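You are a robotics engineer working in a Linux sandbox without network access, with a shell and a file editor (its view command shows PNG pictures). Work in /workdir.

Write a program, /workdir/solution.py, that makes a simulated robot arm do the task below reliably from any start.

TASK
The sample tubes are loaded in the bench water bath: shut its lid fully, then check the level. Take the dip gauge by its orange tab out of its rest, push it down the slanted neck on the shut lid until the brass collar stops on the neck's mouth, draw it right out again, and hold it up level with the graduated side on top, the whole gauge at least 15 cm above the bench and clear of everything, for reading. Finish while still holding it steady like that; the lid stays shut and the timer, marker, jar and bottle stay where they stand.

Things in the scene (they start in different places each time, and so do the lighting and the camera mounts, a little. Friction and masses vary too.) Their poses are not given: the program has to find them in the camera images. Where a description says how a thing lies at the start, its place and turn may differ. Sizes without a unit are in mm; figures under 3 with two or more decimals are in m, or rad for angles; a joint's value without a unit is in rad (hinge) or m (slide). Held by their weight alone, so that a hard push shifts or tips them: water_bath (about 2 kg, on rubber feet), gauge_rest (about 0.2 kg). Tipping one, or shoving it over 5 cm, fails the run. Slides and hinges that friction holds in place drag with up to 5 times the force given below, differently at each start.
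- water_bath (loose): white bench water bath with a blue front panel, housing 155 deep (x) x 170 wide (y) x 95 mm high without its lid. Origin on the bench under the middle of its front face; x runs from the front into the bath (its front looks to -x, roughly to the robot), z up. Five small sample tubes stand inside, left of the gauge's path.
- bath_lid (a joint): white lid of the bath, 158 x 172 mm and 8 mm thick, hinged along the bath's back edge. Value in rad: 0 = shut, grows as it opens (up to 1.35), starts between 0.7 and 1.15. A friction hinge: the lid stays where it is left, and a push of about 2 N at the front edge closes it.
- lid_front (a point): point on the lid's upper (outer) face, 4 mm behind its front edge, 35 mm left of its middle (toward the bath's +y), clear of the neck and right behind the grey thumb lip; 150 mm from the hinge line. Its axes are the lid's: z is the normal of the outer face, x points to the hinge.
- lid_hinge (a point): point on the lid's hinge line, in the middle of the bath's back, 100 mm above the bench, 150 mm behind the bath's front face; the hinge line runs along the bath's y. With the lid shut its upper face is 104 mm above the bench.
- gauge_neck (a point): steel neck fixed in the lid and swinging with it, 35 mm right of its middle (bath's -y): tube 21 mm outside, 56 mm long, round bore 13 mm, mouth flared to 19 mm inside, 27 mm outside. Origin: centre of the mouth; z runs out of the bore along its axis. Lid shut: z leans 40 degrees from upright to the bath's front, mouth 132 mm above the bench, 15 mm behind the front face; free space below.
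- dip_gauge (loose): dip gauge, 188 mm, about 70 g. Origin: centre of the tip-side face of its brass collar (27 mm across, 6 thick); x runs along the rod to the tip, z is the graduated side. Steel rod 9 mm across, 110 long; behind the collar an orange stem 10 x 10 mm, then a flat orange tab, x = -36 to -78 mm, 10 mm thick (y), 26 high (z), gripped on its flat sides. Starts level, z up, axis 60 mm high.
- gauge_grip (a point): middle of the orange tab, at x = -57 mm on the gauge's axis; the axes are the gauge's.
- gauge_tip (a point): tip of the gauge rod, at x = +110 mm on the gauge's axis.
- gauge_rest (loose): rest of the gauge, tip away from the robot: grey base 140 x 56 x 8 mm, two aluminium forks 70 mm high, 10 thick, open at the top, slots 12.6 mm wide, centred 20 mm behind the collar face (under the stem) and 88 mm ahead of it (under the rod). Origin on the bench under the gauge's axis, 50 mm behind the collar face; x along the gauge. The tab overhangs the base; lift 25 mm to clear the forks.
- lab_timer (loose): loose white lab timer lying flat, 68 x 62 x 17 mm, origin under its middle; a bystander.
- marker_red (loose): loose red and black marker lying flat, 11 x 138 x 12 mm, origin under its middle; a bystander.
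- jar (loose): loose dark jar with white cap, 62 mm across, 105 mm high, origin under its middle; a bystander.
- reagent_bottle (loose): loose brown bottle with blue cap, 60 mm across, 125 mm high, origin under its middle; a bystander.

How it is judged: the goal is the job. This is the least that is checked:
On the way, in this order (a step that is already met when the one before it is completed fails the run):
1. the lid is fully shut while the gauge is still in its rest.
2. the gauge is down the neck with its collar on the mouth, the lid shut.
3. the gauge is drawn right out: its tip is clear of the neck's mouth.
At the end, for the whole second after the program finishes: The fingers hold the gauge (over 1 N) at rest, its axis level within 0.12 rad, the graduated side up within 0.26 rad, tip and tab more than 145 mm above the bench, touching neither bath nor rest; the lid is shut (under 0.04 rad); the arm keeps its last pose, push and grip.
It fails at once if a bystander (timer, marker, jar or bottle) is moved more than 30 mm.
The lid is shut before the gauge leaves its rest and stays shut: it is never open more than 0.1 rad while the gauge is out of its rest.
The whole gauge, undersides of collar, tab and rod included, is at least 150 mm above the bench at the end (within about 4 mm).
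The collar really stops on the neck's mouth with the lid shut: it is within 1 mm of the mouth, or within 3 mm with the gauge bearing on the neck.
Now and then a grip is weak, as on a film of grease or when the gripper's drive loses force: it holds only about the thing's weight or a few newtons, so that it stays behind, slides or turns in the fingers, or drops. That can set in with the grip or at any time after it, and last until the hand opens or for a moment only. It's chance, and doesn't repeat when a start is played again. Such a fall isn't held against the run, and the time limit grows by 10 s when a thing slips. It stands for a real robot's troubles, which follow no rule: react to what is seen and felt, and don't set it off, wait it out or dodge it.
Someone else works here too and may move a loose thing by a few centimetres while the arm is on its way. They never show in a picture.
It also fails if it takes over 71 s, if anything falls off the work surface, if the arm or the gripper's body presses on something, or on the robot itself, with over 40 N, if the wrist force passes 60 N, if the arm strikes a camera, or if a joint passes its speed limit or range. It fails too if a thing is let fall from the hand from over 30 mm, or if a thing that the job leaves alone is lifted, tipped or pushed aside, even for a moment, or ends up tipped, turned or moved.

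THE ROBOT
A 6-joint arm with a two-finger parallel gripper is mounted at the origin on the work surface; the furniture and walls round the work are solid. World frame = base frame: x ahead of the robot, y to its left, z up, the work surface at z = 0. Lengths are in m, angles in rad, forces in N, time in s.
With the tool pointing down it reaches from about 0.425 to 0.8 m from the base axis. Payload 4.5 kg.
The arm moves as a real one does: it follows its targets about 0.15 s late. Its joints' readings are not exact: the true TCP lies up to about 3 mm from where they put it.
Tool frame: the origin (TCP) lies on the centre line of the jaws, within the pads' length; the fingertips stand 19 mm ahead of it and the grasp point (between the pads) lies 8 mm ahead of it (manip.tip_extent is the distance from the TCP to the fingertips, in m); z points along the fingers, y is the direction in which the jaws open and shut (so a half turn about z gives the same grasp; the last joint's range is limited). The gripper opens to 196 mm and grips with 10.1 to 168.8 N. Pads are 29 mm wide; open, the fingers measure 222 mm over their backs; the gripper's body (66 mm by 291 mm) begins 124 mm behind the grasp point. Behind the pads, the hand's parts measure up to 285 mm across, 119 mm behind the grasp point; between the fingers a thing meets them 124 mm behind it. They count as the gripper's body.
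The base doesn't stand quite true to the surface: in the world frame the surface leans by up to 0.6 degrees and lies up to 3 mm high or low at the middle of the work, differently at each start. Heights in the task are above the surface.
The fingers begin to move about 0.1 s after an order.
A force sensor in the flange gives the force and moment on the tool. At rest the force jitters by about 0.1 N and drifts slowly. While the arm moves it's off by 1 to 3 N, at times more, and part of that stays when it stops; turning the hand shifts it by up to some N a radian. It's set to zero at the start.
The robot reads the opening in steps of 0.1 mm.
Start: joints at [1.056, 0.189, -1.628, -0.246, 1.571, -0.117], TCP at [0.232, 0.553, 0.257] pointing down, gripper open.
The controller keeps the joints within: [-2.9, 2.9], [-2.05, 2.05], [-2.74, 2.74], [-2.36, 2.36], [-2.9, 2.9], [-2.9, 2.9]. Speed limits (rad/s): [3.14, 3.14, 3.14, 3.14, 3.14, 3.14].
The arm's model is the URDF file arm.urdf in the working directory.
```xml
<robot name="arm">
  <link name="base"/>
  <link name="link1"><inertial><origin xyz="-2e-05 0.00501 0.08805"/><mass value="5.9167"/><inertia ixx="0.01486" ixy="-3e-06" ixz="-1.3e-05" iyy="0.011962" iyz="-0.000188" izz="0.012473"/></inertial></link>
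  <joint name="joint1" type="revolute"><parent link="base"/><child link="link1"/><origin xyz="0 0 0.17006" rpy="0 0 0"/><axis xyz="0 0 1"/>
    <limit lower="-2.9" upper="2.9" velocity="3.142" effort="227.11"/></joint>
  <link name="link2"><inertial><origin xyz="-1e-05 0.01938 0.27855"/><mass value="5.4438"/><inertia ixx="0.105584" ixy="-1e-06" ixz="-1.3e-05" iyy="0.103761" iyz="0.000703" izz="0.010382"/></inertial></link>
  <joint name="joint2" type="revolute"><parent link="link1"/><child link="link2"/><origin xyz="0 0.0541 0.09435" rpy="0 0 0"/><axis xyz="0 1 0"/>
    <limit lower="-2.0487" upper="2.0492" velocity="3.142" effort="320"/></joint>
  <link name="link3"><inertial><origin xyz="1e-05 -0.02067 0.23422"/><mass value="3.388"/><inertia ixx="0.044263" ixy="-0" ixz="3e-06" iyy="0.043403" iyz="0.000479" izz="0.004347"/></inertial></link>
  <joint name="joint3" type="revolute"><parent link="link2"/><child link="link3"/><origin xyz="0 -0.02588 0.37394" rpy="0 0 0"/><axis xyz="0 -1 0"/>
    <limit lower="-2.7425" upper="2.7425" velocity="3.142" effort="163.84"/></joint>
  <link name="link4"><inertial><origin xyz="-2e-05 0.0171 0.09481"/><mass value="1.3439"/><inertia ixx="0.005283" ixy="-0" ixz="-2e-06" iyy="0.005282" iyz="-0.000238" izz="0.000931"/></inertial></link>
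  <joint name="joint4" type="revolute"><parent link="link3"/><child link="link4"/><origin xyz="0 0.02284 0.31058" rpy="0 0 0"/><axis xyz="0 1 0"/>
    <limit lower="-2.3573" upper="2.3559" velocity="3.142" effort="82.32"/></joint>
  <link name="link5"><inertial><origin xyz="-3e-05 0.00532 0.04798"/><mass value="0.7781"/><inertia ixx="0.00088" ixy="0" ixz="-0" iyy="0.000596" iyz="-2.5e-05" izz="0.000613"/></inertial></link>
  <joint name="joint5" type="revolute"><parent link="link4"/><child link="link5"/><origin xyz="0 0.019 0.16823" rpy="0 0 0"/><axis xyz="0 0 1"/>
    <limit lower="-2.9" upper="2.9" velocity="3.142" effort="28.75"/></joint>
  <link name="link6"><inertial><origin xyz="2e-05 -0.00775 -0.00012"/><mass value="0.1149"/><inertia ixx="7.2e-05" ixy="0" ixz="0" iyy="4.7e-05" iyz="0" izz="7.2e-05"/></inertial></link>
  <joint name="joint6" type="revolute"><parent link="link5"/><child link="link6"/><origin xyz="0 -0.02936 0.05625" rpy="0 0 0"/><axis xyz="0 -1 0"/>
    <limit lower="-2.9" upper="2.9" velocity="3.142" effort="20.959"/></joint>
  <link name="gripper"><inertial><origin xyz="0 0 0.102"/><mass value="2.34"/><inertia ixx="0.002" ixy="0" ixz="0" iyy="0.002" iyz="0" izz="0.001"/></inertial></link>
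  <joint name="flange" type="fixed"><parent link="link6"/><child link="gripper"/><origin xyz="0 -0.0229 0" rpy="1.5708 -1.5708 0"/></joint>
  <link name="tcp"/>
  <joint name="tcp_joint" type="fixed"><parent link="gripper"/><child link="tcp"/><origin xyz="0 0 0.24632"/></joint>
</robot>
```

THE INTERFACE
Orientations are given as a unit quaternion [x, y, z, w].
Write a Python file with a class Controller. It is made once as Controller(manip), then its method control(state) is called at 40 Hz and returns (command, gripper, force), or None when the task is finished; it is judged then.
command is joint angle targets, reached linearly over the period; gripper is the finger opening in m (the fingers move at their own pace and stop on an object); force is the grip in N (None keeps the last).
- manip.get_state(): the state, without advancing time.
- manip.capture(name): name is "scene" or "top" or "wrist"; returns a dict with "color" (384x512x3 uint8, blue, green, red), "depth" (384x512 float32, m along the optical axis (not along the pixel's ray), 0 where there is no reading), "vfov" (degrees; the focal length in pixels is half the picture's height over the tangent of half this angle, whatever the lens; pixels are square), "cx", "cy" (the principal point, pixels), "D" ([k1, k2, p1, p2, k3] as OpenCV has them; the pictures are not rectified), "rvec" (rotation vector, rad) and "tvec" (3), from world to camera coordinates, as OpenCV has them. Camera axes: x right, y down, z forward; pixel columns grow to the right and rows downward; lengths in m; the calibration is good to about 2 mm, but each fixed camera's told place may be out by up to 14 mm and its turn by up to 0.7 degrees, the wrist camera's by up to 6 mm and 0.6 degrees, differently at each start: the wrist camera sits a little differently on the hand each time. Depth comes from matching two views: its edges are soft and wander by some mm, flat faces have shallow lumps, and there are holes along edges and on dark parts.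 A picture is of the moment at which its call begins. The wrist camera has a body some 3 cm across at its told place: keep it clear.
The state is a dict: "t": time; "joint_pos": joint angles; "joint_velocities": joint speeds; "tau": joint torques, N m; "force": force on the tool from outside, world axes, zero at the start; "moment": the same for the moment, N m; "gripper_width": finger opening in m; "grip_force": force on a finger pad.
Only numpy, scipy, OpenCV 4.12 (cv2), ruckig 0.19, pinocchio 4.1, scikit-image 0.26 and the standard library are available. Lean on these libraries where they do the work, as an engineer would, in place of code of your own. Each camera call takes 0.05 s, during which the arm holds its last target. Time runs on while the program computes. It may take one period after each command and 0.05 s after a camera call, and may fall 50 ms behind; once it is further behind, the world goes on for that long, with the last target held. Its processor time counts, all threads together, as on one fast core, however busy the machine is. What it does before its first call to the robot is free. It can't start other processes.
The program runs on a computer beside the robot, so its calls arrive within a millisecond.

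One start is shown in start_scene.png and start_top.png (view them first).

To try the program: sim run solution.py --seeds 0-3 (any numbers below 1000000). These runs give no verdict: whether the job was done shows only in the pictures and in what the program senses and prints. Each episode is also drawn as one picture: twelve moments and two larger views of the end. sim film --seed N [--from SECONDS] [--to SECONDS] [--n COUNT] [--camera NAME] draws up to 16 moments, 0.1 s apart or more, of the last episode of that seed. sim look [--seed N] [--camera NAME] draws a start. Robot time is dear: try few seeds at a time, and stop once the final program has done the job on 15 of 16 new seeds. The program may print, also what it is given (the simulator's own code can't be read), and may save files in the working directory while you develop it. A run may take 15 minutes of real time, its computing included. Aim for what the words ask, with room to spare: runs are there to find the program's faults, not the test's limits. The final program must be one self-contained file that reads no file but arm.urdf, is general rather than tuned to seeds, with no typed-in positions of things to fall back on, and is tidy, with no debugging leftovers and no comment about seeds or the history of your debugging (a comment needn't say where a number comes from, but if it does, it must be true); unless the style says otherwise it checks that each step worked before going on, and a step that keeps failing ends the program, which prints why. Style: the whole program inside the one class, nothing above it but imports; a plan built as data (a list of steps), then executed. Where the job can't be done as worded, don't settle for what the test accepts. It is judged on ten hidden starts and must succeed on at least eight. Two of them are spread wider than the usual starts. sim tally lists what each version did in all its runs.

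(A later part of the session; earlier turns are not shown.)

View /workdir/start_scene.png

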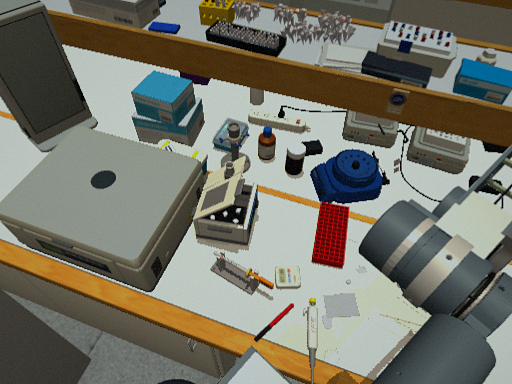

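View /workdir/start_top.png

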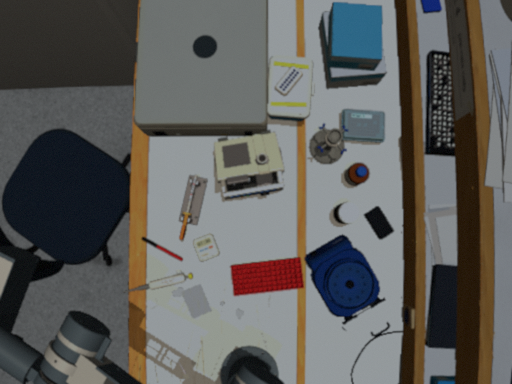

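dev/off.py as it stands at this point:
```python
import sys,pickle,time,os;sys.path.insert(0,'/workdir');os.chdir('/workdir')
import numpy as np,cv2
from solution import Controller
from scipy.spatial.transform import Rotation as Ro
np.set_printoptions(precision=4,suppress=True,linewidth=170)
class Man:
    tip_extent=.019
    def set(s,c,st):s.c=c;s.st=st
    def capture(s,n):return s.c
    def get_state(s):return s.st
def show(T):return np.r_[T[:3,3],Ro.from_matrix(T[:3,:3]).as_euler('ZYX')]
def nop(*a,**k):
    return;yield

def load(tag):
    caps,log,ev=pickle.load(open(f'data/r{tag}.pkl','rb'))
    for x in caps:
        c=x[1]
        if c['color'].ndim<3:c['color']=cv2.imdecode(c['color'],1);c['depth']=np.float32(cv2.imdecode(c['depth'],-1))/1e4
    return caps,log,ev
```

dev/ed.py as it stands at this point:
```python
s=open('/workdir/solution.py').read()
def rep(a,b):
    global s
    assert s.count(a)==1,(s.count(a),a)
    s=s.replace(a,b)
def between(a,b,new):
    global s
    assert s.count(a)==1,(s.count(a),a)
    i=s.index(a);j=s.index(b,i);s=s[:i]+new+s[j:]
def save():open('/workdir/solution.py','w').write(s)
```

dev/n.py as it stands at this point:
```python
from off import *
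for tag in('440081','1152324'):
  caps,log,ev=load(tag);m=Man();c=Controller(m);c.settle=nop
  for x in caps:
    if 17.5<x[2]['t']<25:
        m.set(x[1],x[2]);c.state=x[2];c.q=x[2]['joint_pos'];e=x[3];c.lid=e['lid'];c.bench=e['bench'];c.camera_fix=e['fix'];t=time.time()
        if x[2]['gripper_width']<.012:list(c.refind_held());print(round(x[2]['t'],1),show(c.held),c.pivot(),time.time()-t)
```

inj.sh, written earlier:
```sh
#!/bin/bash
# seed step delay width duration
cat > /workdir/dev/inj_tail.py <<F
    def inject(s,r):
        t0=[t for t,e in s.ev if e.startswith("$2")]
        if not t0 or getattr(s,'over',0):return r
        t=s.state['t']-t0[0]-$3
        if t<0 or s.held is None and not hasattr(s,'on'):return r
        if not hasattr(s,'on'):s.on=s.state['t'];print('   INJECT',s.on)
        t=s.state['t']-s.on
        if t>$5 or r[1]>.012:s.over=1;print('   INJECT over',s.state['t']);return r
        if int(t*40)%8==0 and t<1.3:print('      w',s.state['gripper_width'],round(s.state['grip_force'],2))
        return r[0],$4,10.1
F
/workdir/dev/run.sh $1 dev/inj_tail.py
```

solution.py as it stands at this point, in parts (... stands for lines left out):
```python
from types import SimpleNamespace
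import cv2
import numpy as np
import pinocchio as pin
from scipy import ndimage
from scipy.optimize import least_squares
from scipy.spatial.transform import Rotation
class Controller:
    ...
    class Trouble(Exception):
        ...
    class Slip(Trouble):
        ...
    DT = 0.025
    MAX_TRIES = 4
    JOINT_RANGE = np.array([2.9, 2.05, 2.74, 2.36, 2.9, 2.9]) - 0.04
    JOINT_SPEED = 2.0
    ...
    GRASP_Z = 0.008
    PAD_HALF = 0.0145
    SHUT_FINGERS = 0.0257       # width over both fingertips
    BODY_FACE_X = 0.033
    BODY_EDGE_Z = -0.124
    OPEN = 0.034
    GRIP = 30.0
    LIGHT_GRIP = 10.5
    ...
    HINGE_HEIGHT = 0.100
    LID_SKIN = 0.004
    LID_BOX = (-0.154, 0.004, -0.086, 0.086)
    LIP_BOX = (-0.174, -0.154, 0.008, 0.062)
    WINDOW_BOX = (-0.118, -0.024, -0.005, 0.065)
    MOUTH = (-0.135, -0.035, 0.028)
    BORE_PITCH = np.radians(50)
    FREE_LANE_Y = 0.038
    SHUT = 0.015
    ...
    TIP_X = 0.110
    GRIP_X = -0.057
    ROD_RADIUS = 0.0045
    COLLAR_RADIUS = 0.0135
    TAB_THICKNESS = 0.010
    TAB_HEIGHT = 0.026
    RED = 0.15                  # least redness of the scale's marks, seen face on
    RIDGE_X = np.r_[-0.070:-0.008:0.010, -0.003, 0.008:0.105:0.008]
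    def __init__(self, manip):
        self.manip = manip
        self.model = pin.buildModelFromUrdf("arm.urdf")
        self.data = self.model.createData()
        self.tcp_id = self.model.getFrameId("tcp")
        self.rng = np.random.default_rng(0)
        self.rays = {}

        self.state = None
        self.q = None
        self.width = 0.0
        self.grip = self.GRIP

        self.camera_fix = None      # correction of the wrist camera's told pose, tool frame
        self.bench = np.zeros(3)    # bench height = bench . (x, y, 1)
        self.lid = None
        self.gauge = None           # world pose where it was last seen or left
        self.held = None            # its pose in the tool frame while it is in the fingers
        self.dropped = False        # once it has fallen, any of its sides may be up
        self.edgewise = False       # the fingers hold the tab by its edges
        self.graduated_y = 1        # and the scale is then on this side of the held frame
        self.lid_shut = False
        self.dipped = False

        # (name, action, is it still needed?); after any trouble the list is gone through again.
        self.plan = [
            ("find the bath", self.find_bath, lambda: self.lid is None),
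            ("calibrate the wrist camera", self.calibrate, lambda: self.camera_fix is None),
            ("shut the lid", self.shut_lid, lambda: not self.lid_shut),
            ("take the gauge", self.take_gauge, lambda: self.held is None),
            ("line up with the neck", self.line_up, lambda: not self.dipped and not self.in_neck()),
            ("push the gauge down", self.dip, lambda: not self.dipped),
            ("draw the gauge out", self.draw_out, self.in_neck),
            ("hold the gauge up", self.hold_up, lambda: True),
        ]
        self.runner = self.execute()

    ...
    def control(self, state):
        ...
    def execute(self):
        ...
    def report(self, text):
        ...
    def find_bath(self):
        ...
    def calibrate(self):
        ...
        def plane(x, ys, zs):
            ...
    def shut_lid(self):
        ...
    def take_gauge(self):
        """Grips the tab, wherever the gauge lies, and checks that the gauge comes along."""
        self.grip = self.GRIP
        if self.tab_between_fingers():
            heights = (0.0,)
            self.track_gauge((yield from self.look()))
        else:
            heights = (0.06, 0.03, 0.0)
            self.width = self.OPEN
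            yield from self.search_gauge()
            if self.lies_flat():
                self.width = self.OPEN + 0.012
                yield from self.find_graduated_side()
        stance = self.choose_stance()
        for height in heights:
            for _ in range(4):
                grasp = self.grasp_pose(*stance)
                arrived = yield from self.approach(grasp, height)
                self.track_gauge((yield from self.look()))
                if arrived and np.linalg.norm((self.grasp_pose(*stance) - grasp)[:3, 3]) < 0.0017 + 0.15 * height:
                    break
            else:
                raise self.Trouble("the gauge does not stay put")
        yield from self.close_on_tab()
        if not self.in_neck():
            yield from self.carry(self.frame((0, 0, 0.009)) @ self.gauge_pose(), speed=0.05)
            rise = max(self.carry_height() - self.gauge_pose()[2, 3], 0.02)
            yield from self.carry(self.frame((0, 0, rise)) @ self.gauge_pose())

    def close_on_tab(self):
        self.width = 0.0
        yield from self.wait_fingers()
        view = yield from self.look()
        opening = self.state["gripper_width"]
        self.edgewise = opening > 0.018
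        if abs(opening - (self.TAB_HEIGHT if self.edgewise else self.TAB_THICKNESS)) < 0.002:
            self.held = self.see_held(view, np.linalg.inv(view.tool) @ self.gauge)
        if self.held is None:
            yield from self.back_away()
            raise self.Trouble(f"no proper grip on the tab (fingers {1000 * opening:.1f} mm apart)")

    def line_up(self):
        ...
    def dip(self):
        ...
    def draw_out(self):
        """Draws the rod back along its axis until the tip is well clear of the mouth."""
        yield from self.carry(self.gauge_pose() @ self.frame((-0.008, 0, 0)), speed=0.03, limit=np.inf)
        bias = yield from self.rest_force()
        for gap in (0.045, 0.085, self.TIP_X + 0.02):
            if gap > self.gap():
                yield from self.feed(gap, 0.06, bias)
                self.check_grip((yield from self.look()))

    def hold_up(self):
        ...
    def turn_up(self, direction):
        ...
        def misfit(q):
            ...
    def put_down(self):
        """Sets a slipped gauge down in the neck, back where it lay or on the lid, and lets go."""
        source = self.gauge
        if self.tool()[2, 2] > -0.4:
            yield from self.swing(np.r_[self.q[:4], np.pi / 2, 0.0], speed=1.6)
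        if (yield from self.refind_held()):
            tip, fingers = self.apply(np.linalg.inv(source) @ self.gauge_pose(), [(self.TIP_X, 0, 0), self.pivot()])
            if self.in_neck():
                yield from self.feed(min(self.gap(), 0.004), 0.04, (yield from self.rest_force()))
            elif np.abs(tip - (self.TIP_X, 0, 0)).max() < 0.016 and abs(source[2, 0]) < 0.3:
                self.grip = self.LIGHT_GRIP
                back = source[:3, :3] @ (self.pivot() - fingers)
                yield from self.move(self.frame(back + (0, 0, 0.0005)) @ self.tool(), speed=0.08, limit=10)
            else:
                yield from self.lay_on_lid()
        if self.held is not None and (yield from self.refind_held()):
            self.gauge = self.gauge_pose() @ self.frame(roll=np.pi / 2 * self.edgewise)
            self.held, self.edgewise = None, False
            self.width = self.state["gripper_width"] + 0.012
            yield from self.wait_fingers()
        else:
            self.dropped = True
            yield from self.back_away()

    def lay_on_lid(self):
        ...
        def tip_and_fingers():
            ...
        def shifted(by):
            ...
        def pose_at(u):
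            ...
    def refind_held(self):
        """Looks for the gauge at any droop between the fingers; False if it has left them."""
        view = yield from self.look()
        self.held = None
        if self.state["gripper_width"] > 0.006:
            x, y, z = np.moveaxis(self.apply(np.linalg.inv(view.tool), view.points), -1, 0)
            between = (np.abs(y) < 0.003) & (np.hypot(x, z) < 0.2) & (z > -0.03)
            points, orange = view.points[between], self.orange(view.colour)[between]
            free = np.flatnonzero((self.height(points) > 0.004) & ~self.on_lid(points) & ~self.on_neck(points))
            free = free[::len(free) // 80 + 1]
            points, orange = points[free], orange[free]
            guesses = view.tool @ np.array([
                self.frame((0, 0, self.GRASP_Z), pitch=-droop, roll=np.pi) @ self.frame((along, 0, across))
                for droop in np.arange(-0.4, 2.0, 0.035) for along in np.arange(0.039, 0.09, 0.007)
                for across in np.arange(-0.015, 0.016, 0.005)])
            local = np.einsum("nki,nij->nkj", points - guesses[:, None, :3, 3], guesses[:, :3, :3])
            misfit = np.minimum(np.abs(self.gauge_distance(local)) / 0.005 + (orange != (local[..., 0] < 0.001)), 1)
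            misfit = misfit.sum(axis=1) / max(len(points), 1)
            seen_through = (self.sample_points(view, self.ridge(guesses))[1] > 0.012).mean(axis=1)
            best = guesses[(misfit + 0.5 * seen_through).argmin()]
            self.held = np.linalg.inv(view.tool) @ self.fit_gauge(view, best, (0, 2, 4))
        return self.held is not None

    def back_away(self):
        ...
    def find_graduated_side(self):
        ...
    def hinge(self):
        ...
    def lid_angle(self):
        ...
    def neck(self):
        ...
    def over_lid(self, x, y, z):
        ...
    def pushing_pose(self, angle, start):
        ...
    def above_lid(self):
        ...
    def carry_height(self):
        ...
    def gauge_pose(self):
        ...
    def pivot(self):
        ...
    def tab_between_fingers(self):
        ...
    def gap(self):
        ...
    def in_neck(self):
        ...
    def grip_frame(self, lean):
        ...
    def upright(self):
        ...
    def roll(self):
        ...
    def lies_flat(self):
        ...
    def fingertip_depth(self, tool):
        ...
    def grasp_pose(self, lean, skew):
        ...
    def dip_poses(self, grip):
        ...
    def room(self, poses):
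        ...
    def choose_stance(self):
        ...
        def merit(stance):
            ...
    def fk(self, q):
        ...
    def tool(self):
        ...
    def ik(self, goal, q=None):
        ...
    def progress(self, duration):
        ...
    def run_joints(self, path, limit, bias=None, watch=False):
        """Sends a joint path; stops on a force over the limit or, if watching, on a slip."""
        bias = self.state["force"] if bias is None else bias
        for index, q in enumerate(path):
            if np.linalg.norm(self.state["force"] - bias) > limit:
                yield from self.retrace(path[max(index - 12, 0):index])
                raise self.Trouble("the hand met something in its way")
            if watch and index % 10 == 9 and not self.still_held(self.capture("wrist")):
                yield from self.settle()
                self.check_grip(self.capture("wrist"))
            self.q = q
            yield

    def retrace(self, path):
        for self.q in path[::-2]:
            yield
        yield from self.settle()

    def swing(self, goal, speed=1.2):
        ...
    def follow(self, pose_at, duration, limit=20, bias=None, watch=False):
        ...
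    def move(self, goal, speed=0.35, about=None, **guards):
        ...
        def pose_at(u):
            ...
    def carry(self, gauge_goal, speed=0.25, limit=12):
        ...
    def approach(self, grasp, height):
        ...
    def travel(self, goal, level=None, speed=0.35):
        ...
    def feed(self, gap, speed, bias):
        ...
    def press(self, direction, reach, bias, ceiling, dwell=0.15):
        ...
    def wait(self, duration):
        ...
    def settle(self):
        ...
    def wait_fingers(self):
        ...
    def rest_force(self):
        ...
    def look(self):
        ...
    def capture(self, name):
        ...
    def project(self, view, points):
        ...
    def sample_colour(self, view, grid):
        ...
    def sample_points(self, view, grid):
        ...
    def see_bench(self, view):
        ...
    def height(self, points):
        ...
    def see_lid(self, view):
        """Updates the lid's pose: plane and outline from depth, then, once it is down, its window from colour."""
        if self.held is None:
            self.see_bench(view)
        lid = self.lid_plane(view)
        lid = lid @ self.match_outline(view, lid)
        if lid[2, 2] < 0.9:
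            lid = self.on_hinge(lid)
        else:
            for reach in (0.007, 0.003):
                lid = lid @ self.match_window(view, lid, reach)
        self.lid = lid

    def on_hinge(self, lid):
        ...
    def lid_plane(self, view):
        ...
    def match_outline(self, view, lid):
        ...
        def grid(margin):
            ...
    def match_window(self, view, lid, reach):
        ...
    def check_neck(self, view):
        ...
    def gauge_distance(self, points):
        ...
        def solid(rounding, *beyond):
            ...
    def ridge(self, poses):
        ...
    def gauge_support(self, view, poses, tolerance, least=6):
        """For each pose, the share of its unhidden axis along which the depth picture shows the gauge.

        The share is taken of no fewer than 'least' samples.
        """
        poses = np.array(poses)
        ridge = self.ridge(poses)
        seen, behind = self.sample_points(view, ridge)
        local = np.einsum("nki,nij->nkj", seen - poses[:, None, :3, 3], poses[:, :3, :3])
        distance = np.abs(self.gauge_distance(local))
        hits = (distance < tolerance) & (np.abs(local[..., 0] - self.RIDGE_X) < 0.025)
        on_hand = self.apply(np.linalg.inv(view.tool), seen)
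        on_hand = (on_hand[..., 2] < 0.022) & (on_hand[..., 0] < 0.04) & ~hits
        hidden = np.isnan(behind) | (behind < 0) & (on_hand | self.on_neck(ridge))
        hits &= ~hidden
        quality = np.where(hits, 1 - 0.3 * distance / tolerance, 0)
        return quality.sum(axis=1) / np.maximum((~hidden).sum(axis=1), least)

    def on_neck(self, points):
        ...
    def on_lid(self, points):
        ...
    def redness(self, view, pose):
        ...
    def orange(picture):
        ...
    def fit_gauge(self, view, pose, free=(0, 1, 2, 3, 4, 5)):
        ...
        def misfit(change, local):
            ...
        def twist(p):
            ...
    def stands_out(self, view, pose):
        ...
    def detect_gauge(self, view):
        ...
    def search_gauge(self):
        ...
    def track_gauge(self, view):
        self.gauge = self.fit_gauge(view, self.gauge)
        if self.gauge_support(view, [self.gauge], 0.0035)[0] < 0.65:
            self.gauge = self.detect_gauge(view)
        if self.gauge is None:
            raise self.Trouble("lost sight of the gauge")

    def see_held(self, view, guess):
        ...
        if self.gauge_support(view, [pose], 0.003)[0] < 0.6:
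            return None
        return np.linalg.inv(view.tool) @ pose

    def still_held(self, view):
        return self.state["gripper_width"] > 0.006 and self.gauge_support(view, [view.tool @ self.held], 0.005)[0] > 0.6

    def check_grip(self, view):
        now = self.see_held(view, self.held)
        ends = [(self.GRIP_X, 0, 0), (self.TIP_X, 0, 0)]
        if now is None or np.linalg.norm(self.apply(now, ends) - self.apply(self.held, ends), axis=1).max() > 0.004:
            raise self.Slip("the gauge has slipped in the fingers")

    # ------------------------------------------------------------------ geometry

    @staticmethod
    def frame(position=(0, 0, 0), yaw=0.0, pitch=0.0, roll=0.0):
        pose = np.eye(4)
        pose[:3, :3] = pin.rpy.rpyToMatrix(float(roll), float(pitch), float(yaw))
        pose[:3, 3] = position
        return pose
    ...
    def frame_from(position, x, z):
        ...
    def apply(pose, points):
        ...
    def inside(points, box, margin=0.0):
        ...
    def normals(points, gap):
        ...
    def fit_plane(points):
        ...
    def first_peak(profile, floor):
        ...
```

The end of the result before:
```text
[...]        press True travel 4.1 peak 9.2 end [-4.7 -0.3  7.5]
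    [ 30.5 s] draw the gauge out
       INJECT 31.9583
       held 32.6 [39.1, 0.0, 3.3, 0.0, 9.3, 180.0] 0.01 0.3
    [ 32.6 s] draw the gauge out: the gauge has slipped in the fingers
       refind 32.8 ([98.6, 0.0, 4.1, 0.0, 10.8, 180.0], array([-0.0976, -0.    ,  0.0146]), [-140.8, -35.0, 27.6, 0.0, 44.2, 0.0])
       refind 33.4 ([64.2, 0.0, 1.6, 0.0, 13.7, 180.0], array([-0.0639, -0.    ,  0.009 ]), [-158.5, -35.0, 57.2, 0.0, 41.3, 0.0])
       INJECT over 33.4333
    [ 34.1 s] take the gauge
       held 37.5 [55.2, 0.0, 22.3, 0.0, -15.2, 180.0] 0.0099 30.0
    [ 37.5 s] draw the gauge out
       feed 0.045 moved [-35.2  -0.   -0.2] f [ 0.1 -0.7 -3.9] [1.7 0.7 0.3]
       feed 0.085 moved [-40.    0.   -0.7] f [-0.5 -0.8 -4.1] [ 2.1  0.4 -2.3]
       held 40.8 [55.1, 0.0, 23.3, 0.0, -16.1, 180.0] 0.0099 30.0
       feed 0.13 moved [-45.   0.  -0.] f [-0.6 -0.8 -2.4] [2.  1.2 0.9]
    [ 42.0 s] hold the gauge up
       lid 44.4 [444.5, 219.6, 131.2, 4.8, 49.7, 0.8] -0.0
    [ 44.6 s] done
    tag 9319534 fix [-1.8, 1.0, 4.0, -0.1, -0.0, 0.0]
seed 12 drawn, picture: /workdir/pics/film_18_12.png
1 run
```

```bash
cd /workdir; cat > dev/n2.py <<'E'
from off import *
o=[]
for tag,t in(('440081',17.9),('7318895',31.2),('7318895',31.9),('9319534',32.8),('9319534',33.4),('1916399',21.2)):
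  caps,log,ev=load(tag);m=Man();c=Controller(m);c.settle=nop
  x=min(caps,key=lambda x:abs(x[2]['t']-t))
  m.set(x[1],x[2]);c.state=x[2];c.q=x[2]['joint_pos'];e=x[3];c.lid=e['lid'];c.bench=e['bench'];c.camera_fix=e['fix'];c.held=e['held'];c.gauge=e['gauge']
  v=c.capture('wrist');Q=c.apply(np.linalg.inv(v.tool),v.points);k=(abs(Q[...,1])<.003)&(np.hypot(Q[...,0],Q[...,2])<.2)&(Q[...,2]>-.03);og=c.orange(v.colour)[k]
  list(c.refind_held());print(show(c.held))
  im=np.full((400,800,3),255,np.uint8);g=np.stack(np.meshgrid(np.arange(800)/4000-.03,[0],np.arange(400)/4000-.04,indexing='ij'),-1)[:,0]
  im[(c.gauge_distance(c.apply(np.linalg.inv(c.held),g))<0).T]=210
  for p,a in zip(Q[k],og):cv2.circle(im,(int((p[0]+.03)*4000),int((p[2]+.04)*4000)),1,(0,100,255) if a else (0,0,0),-1)
  o.append(np.hstack([im,cv2.resize(v.colour[:250,180:330],(240,400))]))
cv2.imwrite('m.png',np.vstack([np.hstack(o[i:i+2]) for i in(0,2,4)]))
E
python3 dev/n2.py
```

View /workdir/m.png

```text
[ 0.0441  0.      0.0066  0.     -0.1813  3.1416]
[0.0485 0.     0.0015 0.     0.1363 3.1416]
[0.0485 0.     0.001  0.     0.1415 3.1416]
[0.0986 0.     0.0041 0.     0.1874 3.1416]
[0.0642 0.     0.0016 0.     0.2407 3.1416]
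[ 0.0546  0.      0.0263  0.     -0.1746  3.1416]
```

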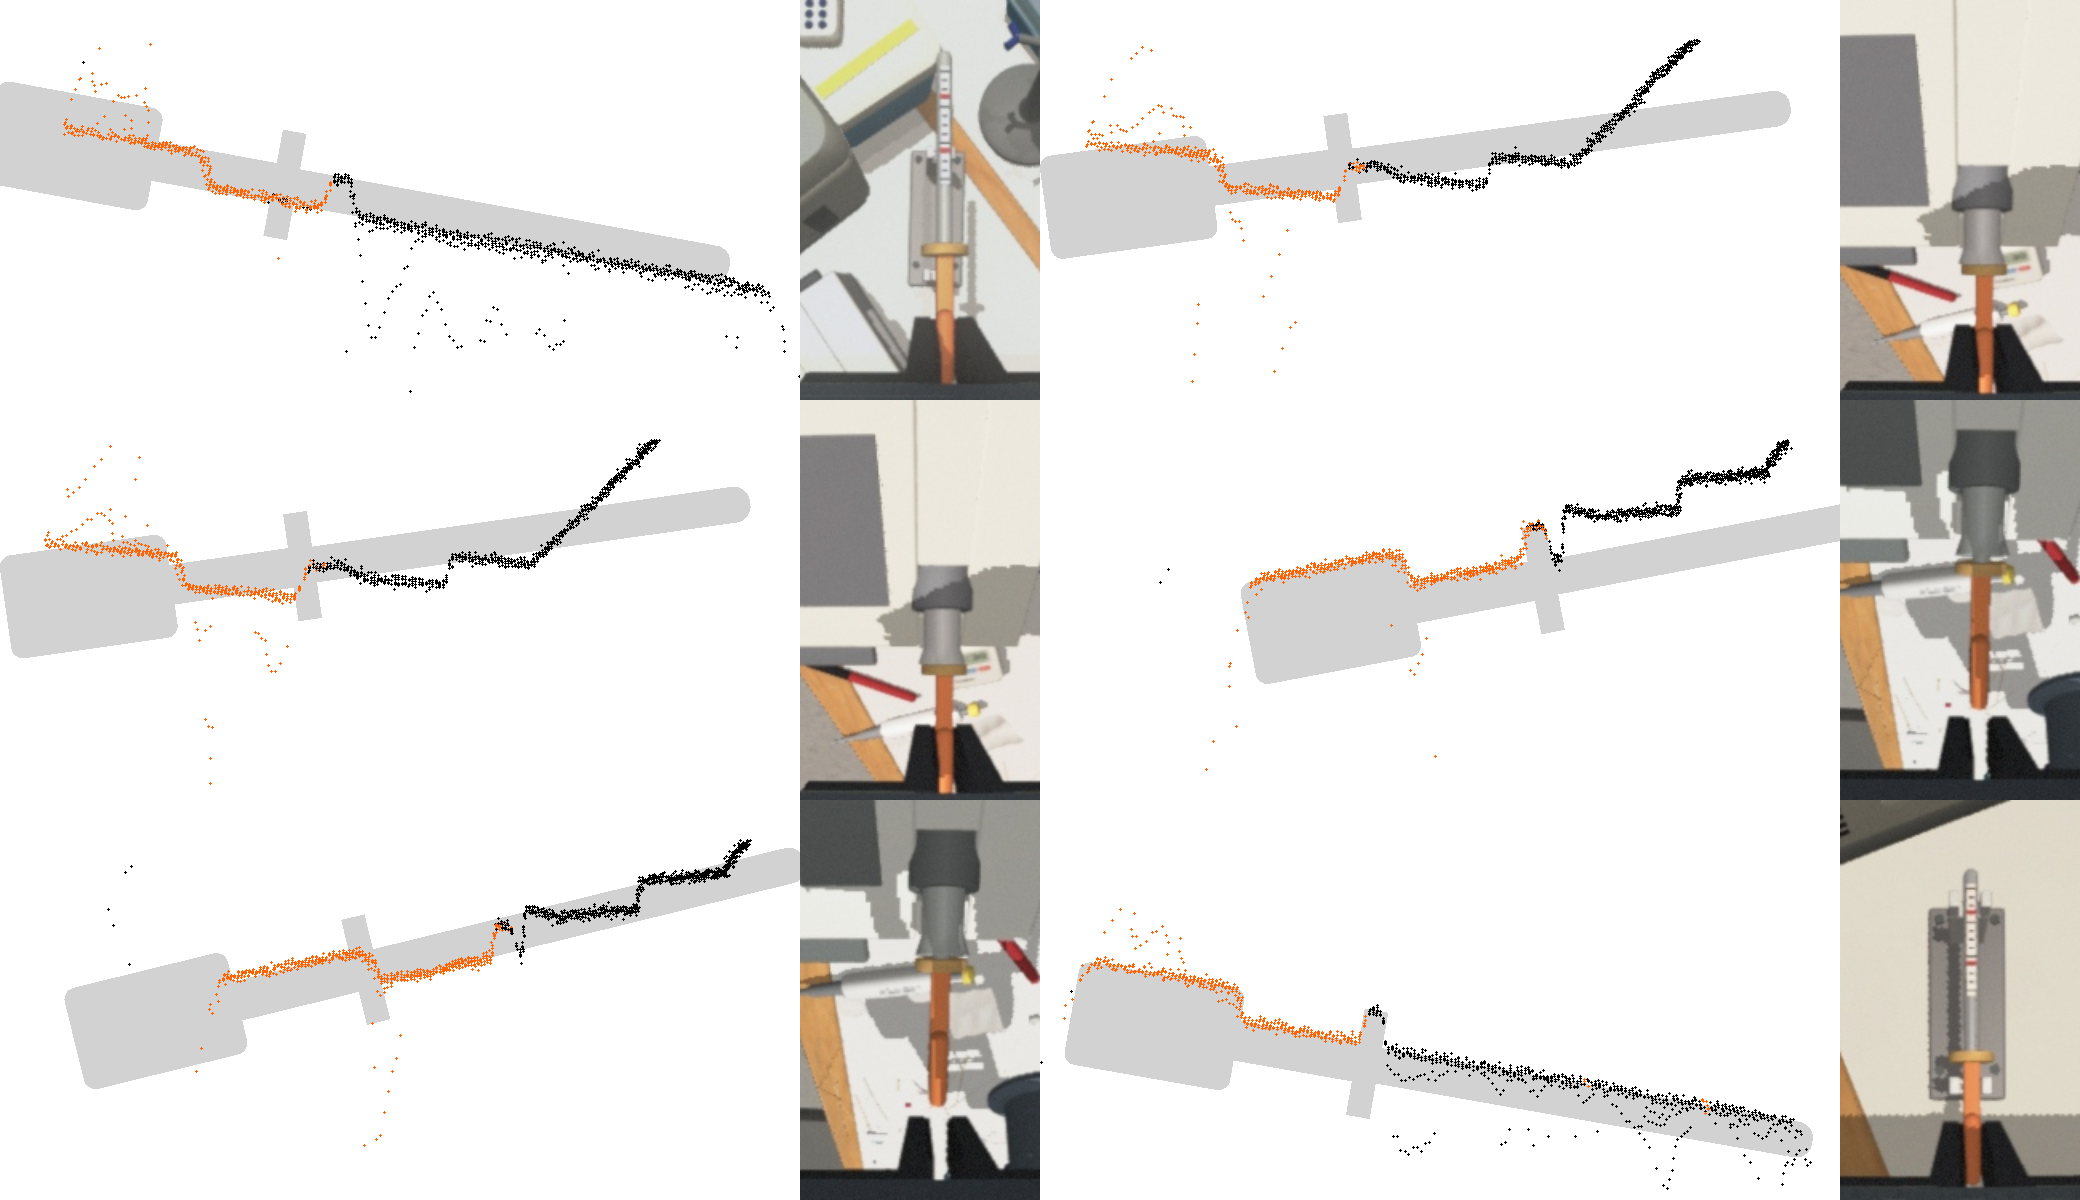

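```bash
cd /workdir/dev; python3 - <<'E'
from ed import *
between("            misfit = np.minimum(np.abs(self.gauge_distance(local))","            seen_through",'''            wrong = np.where(orange, local[..., 0] > 0.001, local[..., 0] < -0.008) | (local[..., 2] < 0)
            misfit = np.minimum(np.abs(self.gauge_distance(local)) / 0.005 + wrong, 1).sum(axis=1) / max(len(points), 1)
''')
rep("hits = (distance < tolerance) & (","hits = (distance < tolerance) & (behind < 0.002) & (")
rep('''        if not self.in_neck():
            yield from self.carry(self.frame((0, 0, 0.009))''','''        if self.in_neck():
            # A loose gauge sags in the bore; line it up again.
            straight = self.frame_from(self.apply(self.neck(), [-max(self.gap(), 0) - 0.003, 0, 0]),
                                       self.neck()[:3, 0], self.gauge_pose()[:3, 2])
            yield from self.carry(straight, speed=0.06)
        else:
            yield from self.carry(self.frame((0, 0, 0.009))''')
rep('''                yield from self.feed(gap, 0.06, bias)
                self.check_grip(''','''                yield from self.feed(gap, 0.06, bias)
                self.held = self.check_grip(''')
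between("    def check_grip","    # ------------------------------------------------------------------ geometry",'''    def check_grip(self, view):
        """Returns the gauge's pose in the hand, unless the part in sight has shifted."""
        now = self.see_held(view, self.held)
        ends = [(self.GRIP_X, 0, 0), (self.gap() if self.in_neck() else self.TIP_X, 0, 0)]
        if now is None or np.linalg.norm(self.apply(now, ends) - self.apply(self.held, ends), axis=1).max() > 0.004:
            raise self.Slip("the gauge has slipped in the fingers")
        return now

''')
save()
E
cd ..; python3 dev/n2.py; python3 dev/n.py | cut -c1-100; dev/inj.sh 13 "line up" 1.0 0.03 0.6;  dev/inj.sh 14 "hold the" 0.8 0.00998 0.5
```

```text
[ 0.0561  0.      0.0179  0.     -0.1765  3.1416]
[ 0.0502 -0.      0.0149  0.     -0.0867  3.1416]
[ 0.0505  0.      0.0147  0.     -0.0822  3.1416]
[0.0986 0.     0.0041 0.     0.1874 3.1416]
[0.1004 0.     0.0037 0.     0.1875 3.1416]
[ 0.0547  0.      0.0264  0.     -0.1746  3.1416]
17.6 [ 0.0562  0.      0.0179  0.     -0.1758  3.1416] [-0.0571 -0.     -0.0001] 0.6374874114990234
17.9 [ 0.0561  0.      0.0179  0.     -0.1765  3.1416] [-0.057   0.     -0.0001] 0.48420214653015137
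18.2 [ 0.056  -0.      0.018   0.     -0.1759  3.1416] [-0.0569 -0.      0.    ] 0.5227558612823486
18.5 [ 0.053   0.      0.0281  0.     -0.3547  3.1416] [-0.0567 -0.      0.0005] 0.47562193870544434
18.8 [ 0.0297  0.      0.0576  0.     -0.9882  3.1416] [-0.0578 -0.      0.0025] 0.479799747467041
19.0 [ 0.0297 -0.      0.0578  0.     -0.9868  3.1416] [-0.0579 -0.      0.0027] 0.4331493377685547
21.2 [ 0.0283 -0.      0.0584  0.     -1.0145  3.1416] [-0.0578 -0.      0.0026] 0.41021251678466797
17.7 [ 0.0559  0.      0.0178  0.     -0.1755  3.1416] [-0.0567 -0.     -0.0001] 0.9250500202178955
18.0 [ 0.0531  0.      0.0279  0.     -0.3513  3.1416] [-0.0567  0.      0.0004] 0.47962021827697754
18.3 [ 0.0299  0.      0.0576 -0.     -0.9866  3.1416] [-0.0578  0.      0.0024] 0.4402148723602295
18.5 [ 0.0299  0.      0.0577  0.     -0.9856  3.1416] [-0.058   0.      0.0025] 0.4386122226715088
21.2 [ 0.0291  0.      0.0579  0.     -1.0031  3.1416] [-0.0577 -0.      0.0023] 0.4470641613006592
22.6 [ 0.0291  0.      0.058   0.     -1.0017  3.1416] [-0.0578  0.      0.0025] 0.4747638702392578
24.7 [ 0.0554  0.      0.0248  0.     -0.241   3.1416] [-0.0578  0.      0.0031] 0.4432201385498047
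seed 13: stopped at 33.39 s: the force at the wrist passed 60 N (33.39 s, 0.87 s of it while the program computed)
  peaks (forces smoothed over 0.04 s; joint_speed as a share of its limit): {'wrist_N': 64.55, 'joint_speed': 0.58}; upsets: ['water_bath was moved 32 mm at 3.3 s']
  printed:
    [  0.0 s] find the bath
    [  0.0 s] calibrate the wrist camera
       lid 1.9 [569.9, 159.8, 224.4, -179.0, 80.3, 179.4] 0.862
    [  1.9 s] shut the lid
       lid 2.9 [570.0, 160.0, 224.3, -179.0, 80.4, 179.6] 0.863
       press True travel 4.9 peak 23.9 end [-15.8  -3.1  17.3]
       lid 9.9 [480.8, 129.7, 134.5, 2.1, 50.2, 0.5] -0.001
    [  9.9 s] take the gauge
       held 14.6 [55.6, -0.0, 18.0, 0.0, -10.0, 180.0] 0.0099 30.0
    [ 16.8 s] line up with the neck
       INJECT 17.8083
       held 18.3 None 0.03 0.0
    [ 18.3 s] line up with the neck: the gauge has slipped in the fingers
       INJECT over 18.4083
       refind 18.5 ([59.9, 0.0, 72.8, 0.0, -42.1, 180.0], array([-0.0879,  0.    ,  0.008 ]), [-75.9, -59.6, 48.4, -4.6, 32.0, -0.3])
       refind 20.6 False
    [ 21.8 s] take the gauge
       red 0.148
       held 30.6 [53.5, -0.0, 26.8, 0.0, -9.9, 180.0] 0.0257 27.0
       held 31.3 None 0.0255 30.0
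    [ 31.3 s] take the gauge: the gauge has slipped in the fingers
       refind 31.5 ([53.1, 0.0, 31.6, 0.0, -13.8, 180.0], array([-0.0572,  0.    ,  0.0103]), [-87.7, -171.0, -86.0, 52.0, -2.7, -0.3])
    [ 32.6 s] put the gauge down for a new grip: the hand met something in its way
       refind 32.8 ([51.7, -0.0, 25.6, 0.0, -10.6, 180.0], array([-0.054 , -0.    ,  0.0077]), [-90.9, -172.3, -83.4, 52.0, -5.9, -0.3])
seed 13 drawn, picture: /workdir/pics/film_19_13.png
1 run
seed 14: ran (50.6 s, 1.35 s of it while the program computed)
  peaks (forces smoothed over 0.04 s; joint_speed as a share of its limit): {'wrist_N': 21.25, 'joint_speed': 0.49}
  printed:
    [  0.0 s] find the bath
    [  0.0 s] calibrate the wrist camera
       lid 1.8 [631.3, 140.0, 231.5, 177.9, 72.5, 179.2] 1.009
    [  1.8 s] shut the lid
       lid 3.0 [631.3, 139.9, 231.3, 178.0, 72.1, 179.2] 1.017
       press True travel 5.0 peak 21.6 end [-14.5  -3.6  15.2]
       lid 10.3 [541.4, 141.1, 132.7, -0.1, 49.6, 0.9] -0.002
    [ 10.3 s] take the gauge
       held 15.2 [55.8, 0.0, 17.9, 0.0, -10.0, 180.0] 0.0099 30.0
    [ 17.4 s] line up with the neck
       lid 19.9 [540.7, 141.4, 132.4, -0.4, 49.7, 0.9] 0.0
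       lid 21.7 [540.9, 140.5, 132.7, -0.9, 48.8, 0.5] -0.016
    [ 23.1 s] push the gauge down
       press True travel 5.8 peak 11.1 end [-6.6  0.2  8.6]
    [ 31.2 s] draw the gauge out
    [ 35.6 s] hold the gauge up
       INJECT 36.4333
       INJECT over 36.9583
       held 37.3 None 0.0099 30.0
    [ 37.3 s] hold the gauge up: the gauge has slipped in the fingers
       refind 37.5 ([19.2, -0.0, 66.2, 0.0, -69.1, 180.0], array([-0.0613, -0.    ,  0.0028]), [-229.8, 0.9, 81.7, -1.6, 84.6, -1.7])
       refind 39.4 ([6.9, -0.0, 72.3, 0.0, -80.7, 180.0], array([-0.0646, -0.    ,  0.0036]), [-133.2, 38.8, 138.5, -1.9, 80.7, -2.0])
       refind 40.9 ([4.1, -0.0, 73.3, 0.0, -83.0, 180.0], array([-0.0653, -0.    ,  0.0039]), [-44.9, 38.6, 109.4, -2.6, 83.0, -2.6])
       refind 43.8 ([61.7, -0.0, 15.4, 0.0, -4.5, 180.0], array([-0.0621, -0.    ,  0.0025]), [-113.5, 38.1, 11.8, -0.0, 4.5, -0.3])
    [ 44.5 s] take the gauge
       held 46.5 [56.1, -0.0, 21.7, 0.0, -10.1, 180.0] 0.0099 29.9
    [ 48.2 s] hold the gauge up
       lid 48.7 [541.0, 141.3, 132.4, -0.2, 49.6, 0.9] -0.001
    [ 49.0 s] done
    tag 7651551 fix [2.2, -0.9, -0.1, -0.0, -0.2, 0.0]
seed 14 drawn, picture: /workdir/pics/film_20_14.png
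1 run
```

```bash
cd /workdir; sim film --seed 13 --from 22 --to 33.3 --n 12 --camera wrist; sim film --seed 13 --from 22 --to 33.3 --n 12; ls -t pics | head -3
```

```text
picture: /workdir/pics/part_3_13.png
picture: /workdir/pics/part_4_13.png
part_4_13.png
part_3_13.png
film_20_14.png
```

View /workdir/pics/part_3_13.png

View /workdir/pics/film_19_13.png

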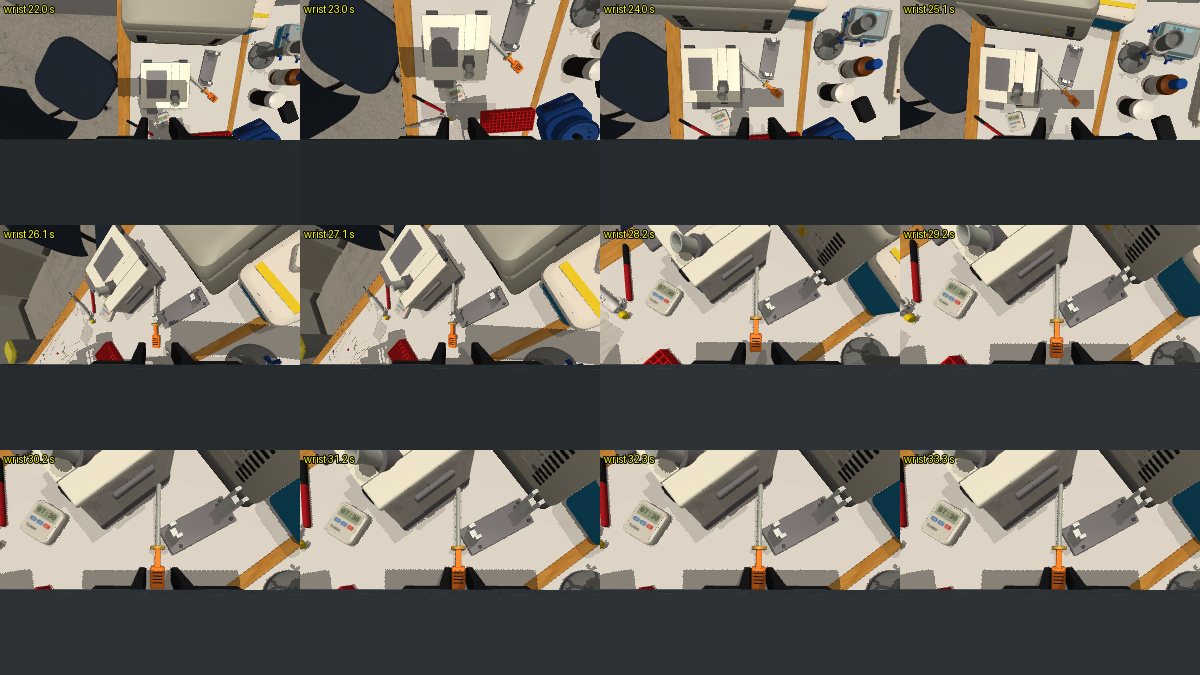

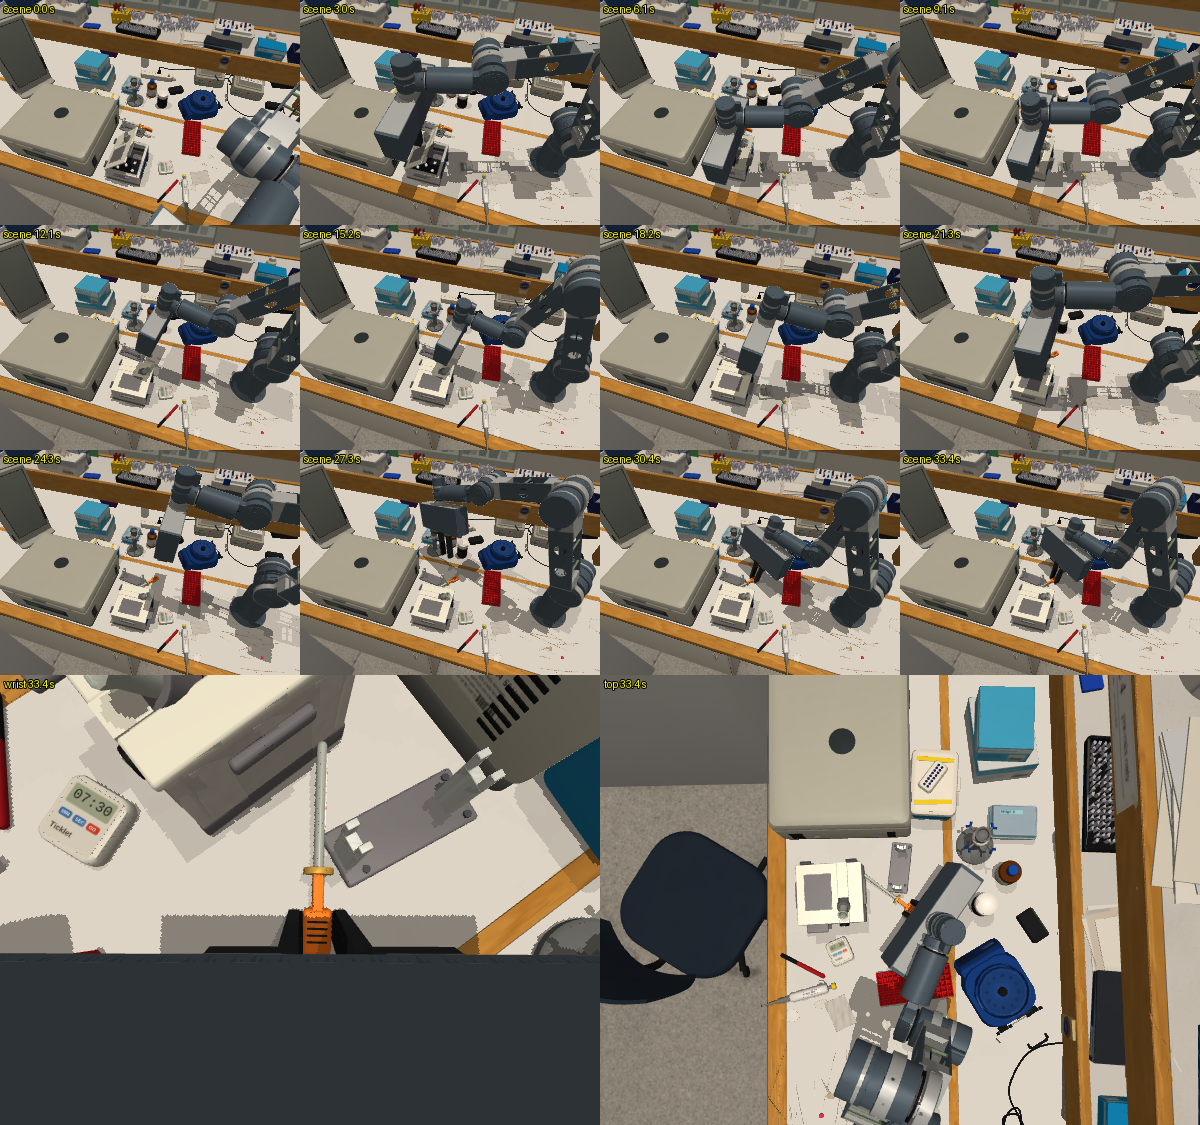

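```bash
cd /workdir/dev; python3 - <<'E'
from ed import *
rep('''                back = source[:3, :3] @ (self.pivot() - fingers)
                yield from self.move(self.frame(back + (0, 0, 0.0005)) @ self.tool(), speed=0.08, limit=10)
''','''                back = source[:3, :3] @ (self.pivot() - fingers)
                back[2] = max(back[2], self.grasp_height - self.tool()[2, 3]) + 0.001
                yield from self.move(self.frame(back) @ self.tool(), speed=0.08, limit=10)
''')
rep('''        opening = self.state["gripper_width"]
''','''        opening, self.grasp_height = self.state["gripper_width"], self.tool()[2, 3]
''')
rep("        self.dropped = False ","        self.grasp_height = 0.0     # of the tool, when the fingers last closed on it\n        self.dropped = False ")
rep('''            yield from self.carry(self.frame((0, 0, 0.009)) @ self.gauge_pose(), speed=0.05)
''','''            # A fallen gauge may have its tip against something, so it is drawn back as it rises.
            lifted = self.frame((0, 0, 0.009)) @ self.gauge_pose()
            freed = lifted @ self.frame((-0.018, 0, 0))
            if self.dropped and self.height(freed[:3, 3]) < 0.045 and self.room([freed @ np.linalg.inv(self.held)]) > 0:
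                lifted = freed
            yield from self.carry(lifted, speed=0.05)
''')
rep('''        for index, q in enumerate(path):
            if np.linalg.norm(self.state["force"] - bias) > limit:
                yield from self.retrace(path[max(index - 12, 0):index])
''','''        sent = [self.q]
        for index, q in enumerate(path):
            if np.linalg.norm(self.state["force"] - bias) > limit:
                yield from self.retrace(sent[-16:])
''')
rep('''            self.q = q
            yield

    def retrace(self, path):
        for self.q in path[::-2]:
            yield
''','''            self.q = q
            sent.append(q)
            yield

    def retrace(self, path):
        for q in path[::-2] + path[:1]:
            self.q = q
            yield
''')
rep('''        self.gauge = self.fit_gauge(view, self.gauge)
''','''        self.see_bench(view)
        self.gauge = self.fit_gauge(view, self.gauge)
''')
save()
E
cd ..; dev/inj.sh 13 "line up" 1.0 0.03 0.4; dev/inj.sh 15 "hold the" 0.5 0.03 0.4
```

```text
seed 13: stopped at 51.35 s: the force at the wrist passed 60 N (51.35 s, 1.45 s of it while the program computed)
  peaks (forces smoothed over 0.04 s; joint_speed as a share of its limit): {'wrist_N': 61.8, 'joint_speed': 0.63}; upsets: ['water_bath was moved 32 mm at 3.2 s']
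  printed:
    [  0.0 s] find the bath
    [  0.0 s] calibrate the wrist camera
       lid 1.8 [570.0, 159.7, 224.5, -179.0, 80.3, 179.4] 0.863
    [  1.8 s] shut the lid
       lid 2.8 [570.1, 160.0, 224.2, -178.9, 80.4, 179.7] 0.862
       press True travel 4.8 peak 24.4 end [-16.4  -3.   17.5]
       lid 9.8 [480.9, 129.6, 134.4, 2.4, 50.1, 0.7] -0.002
    [  9.8 s] take the gauge
       held 14.6 [55.6, -0.0, 17.9, 0.0, -10.0, 180.0] 0.0099 30.0
       held 16.8 None 0.0099 30.0
    [ 16.8 s] take the gauge: the gauge has slipped in the fingers
       refind 17.0 ([53.0, 0.0, 27.9, 0.0, -18.6, 180.0], array([-0.0566, -0.    ,  0.002 ]), [-46.7, -176.8, 92.4, -9.7, 8.4, -0.4])
       refind 20.1 ([53.3, -0.0, 28.1, 0.0, -18.5, 180.0], array([-0.0569, -0.    ,  0.0021]), [-86.6, 39.0, 182.8, -0.1, 18.6, -0.3])
       refind 22.1 ([53.0, -0.0, 28.1, 0.0, -18.6, 180.0], array([-0.0566, -0.    ,  0.0022]), [-125.2, 38.2, 39.9, -0.1, 18.7, -0.3])
       refind 23.8 ([56.5, 0.0, 12.9, 0.0, -3.1, 180.0], array([-0.0567,  0.    ,  0.0019]), [-110.1, 38.1, 12.6, -0.0, 3.1, -0.3])
    [ 24.4 s] take the gauge
       held 26.4 [55.4, -0.0, 20.9, 0.0, -10.1, 180.0] 0.0099 30.0
    [ 28.1 s] line up with the neck
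       lid 28.7 [480.9, 130.1, 134.6, 2.2, 50.2, 0.5] 0.0
       INJECT 29.1333
       INJECT over 29.5333
       held 29.8 None 0.0112 0.0
    [ 29.8 s] line up with the neck: the gauge has slipped in the fingers
       refind 30.0 False
    [ 31.2 s] take the gauge
       red 0.146
       red 0.029
seed 13 drawn, picture: /workdir/pics/film_21_13.png
1 run
seed 15: ran (49.72 s, 1.44 s of it while the program computed)
  peaks (forces smoothed over 0.04 s; joint_speed as a share of its limit): {'wrist_N': 16.59, 'joint_speed': 0.48}
  printed:
    [  0.0 s] find the bath
    [  0.0 s] calibrate the wrist camera
       lid 2.5 [594.2, -91.4, 210.1, 119.7, 88.9, 125.9] 0.711
    [  2.5 s] shut the lid
       lid 3.5 [594.5, -91.0, 209.7, 121.7, 88.9, 128.2] 0.712
       press True travel 4.1 peak 16.9 end [-10.5  -0.4  12.9]
       lid 10.0 [541.7, -85.0, 130.1, -4.6, 49.8, 1.7] -0.001
    [ 10.0 s] take the gauge
       held 15.2 [55.8, 0.0, 18.1, 0.0, -10.0, 180.0] 0.0099 30.0
       held 17.3 [53.9, 0.0, 17.7, 0.0, -10.1, 180.0] 0.0099 30.0
    [ 17.3 s] line up with the neck
       held 19.5 [54.0, -0.0, 17.6, 0.0, -10.1, 180.0] 0.0099 30.0
       lid 19.5 [541.4, -85.5, 129.8, -4.8, 49.9, 1.8] -0.001
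       held 21.4 [54.6, 0.0, 17.7, 0.0, -10.0, 180.0] 0.0099 30.0
       lid 21.4 [540.3, -86.4, 129.8, -5.4, 49.0, 1.5] -0.018
    [ 22.7 s] push the gauge down
       held 26.3 [54.2, 0.0, 17.7, 0.0, -10.0, 180.0] 0.0099 30.0
       held 28.6 [54.2, -0.0, 17.8, 0.0, -10.1, 180.0] 0.0099 30.0
       press True travel 6.4 peak 10.4 end [-5.4  0.7  8.3]
       held 30.9 [53.9, -0.0, 17.8, 0.0, -10.3, 180.0] 0.0099 30.0
    [ 30.9 s] draw the gauge out
    [ 35.4 s] hold the gauge up
       INJECT 35.9
       INJECT over 36.35
       held 36.7 None 0.0008 0.0
    [ 36.7 s] hold the gauge up: the gauge has slipped in the fingers
       refind 36.9 False
    [ 38.1 s] take the gauge
       held 42.6 [56.7, 0.0, 8.3, 0.0, -0.0, 180.0] 0.0099 30.0
    [ 45.5 s] hold the gauge up
       lid 47.4 [541.3, -86.2, 129.6, -4.5, 49.9, 1.7] 0.001
       red 0.451
    [ 47.6 s] done
    tag 4043236 fix [-0.2, 5.8, 4.8, -0.0, 0.4, -0.0]
seed 15 drawn, picture: /workdir/pics/film_22_15.png
1 run
```

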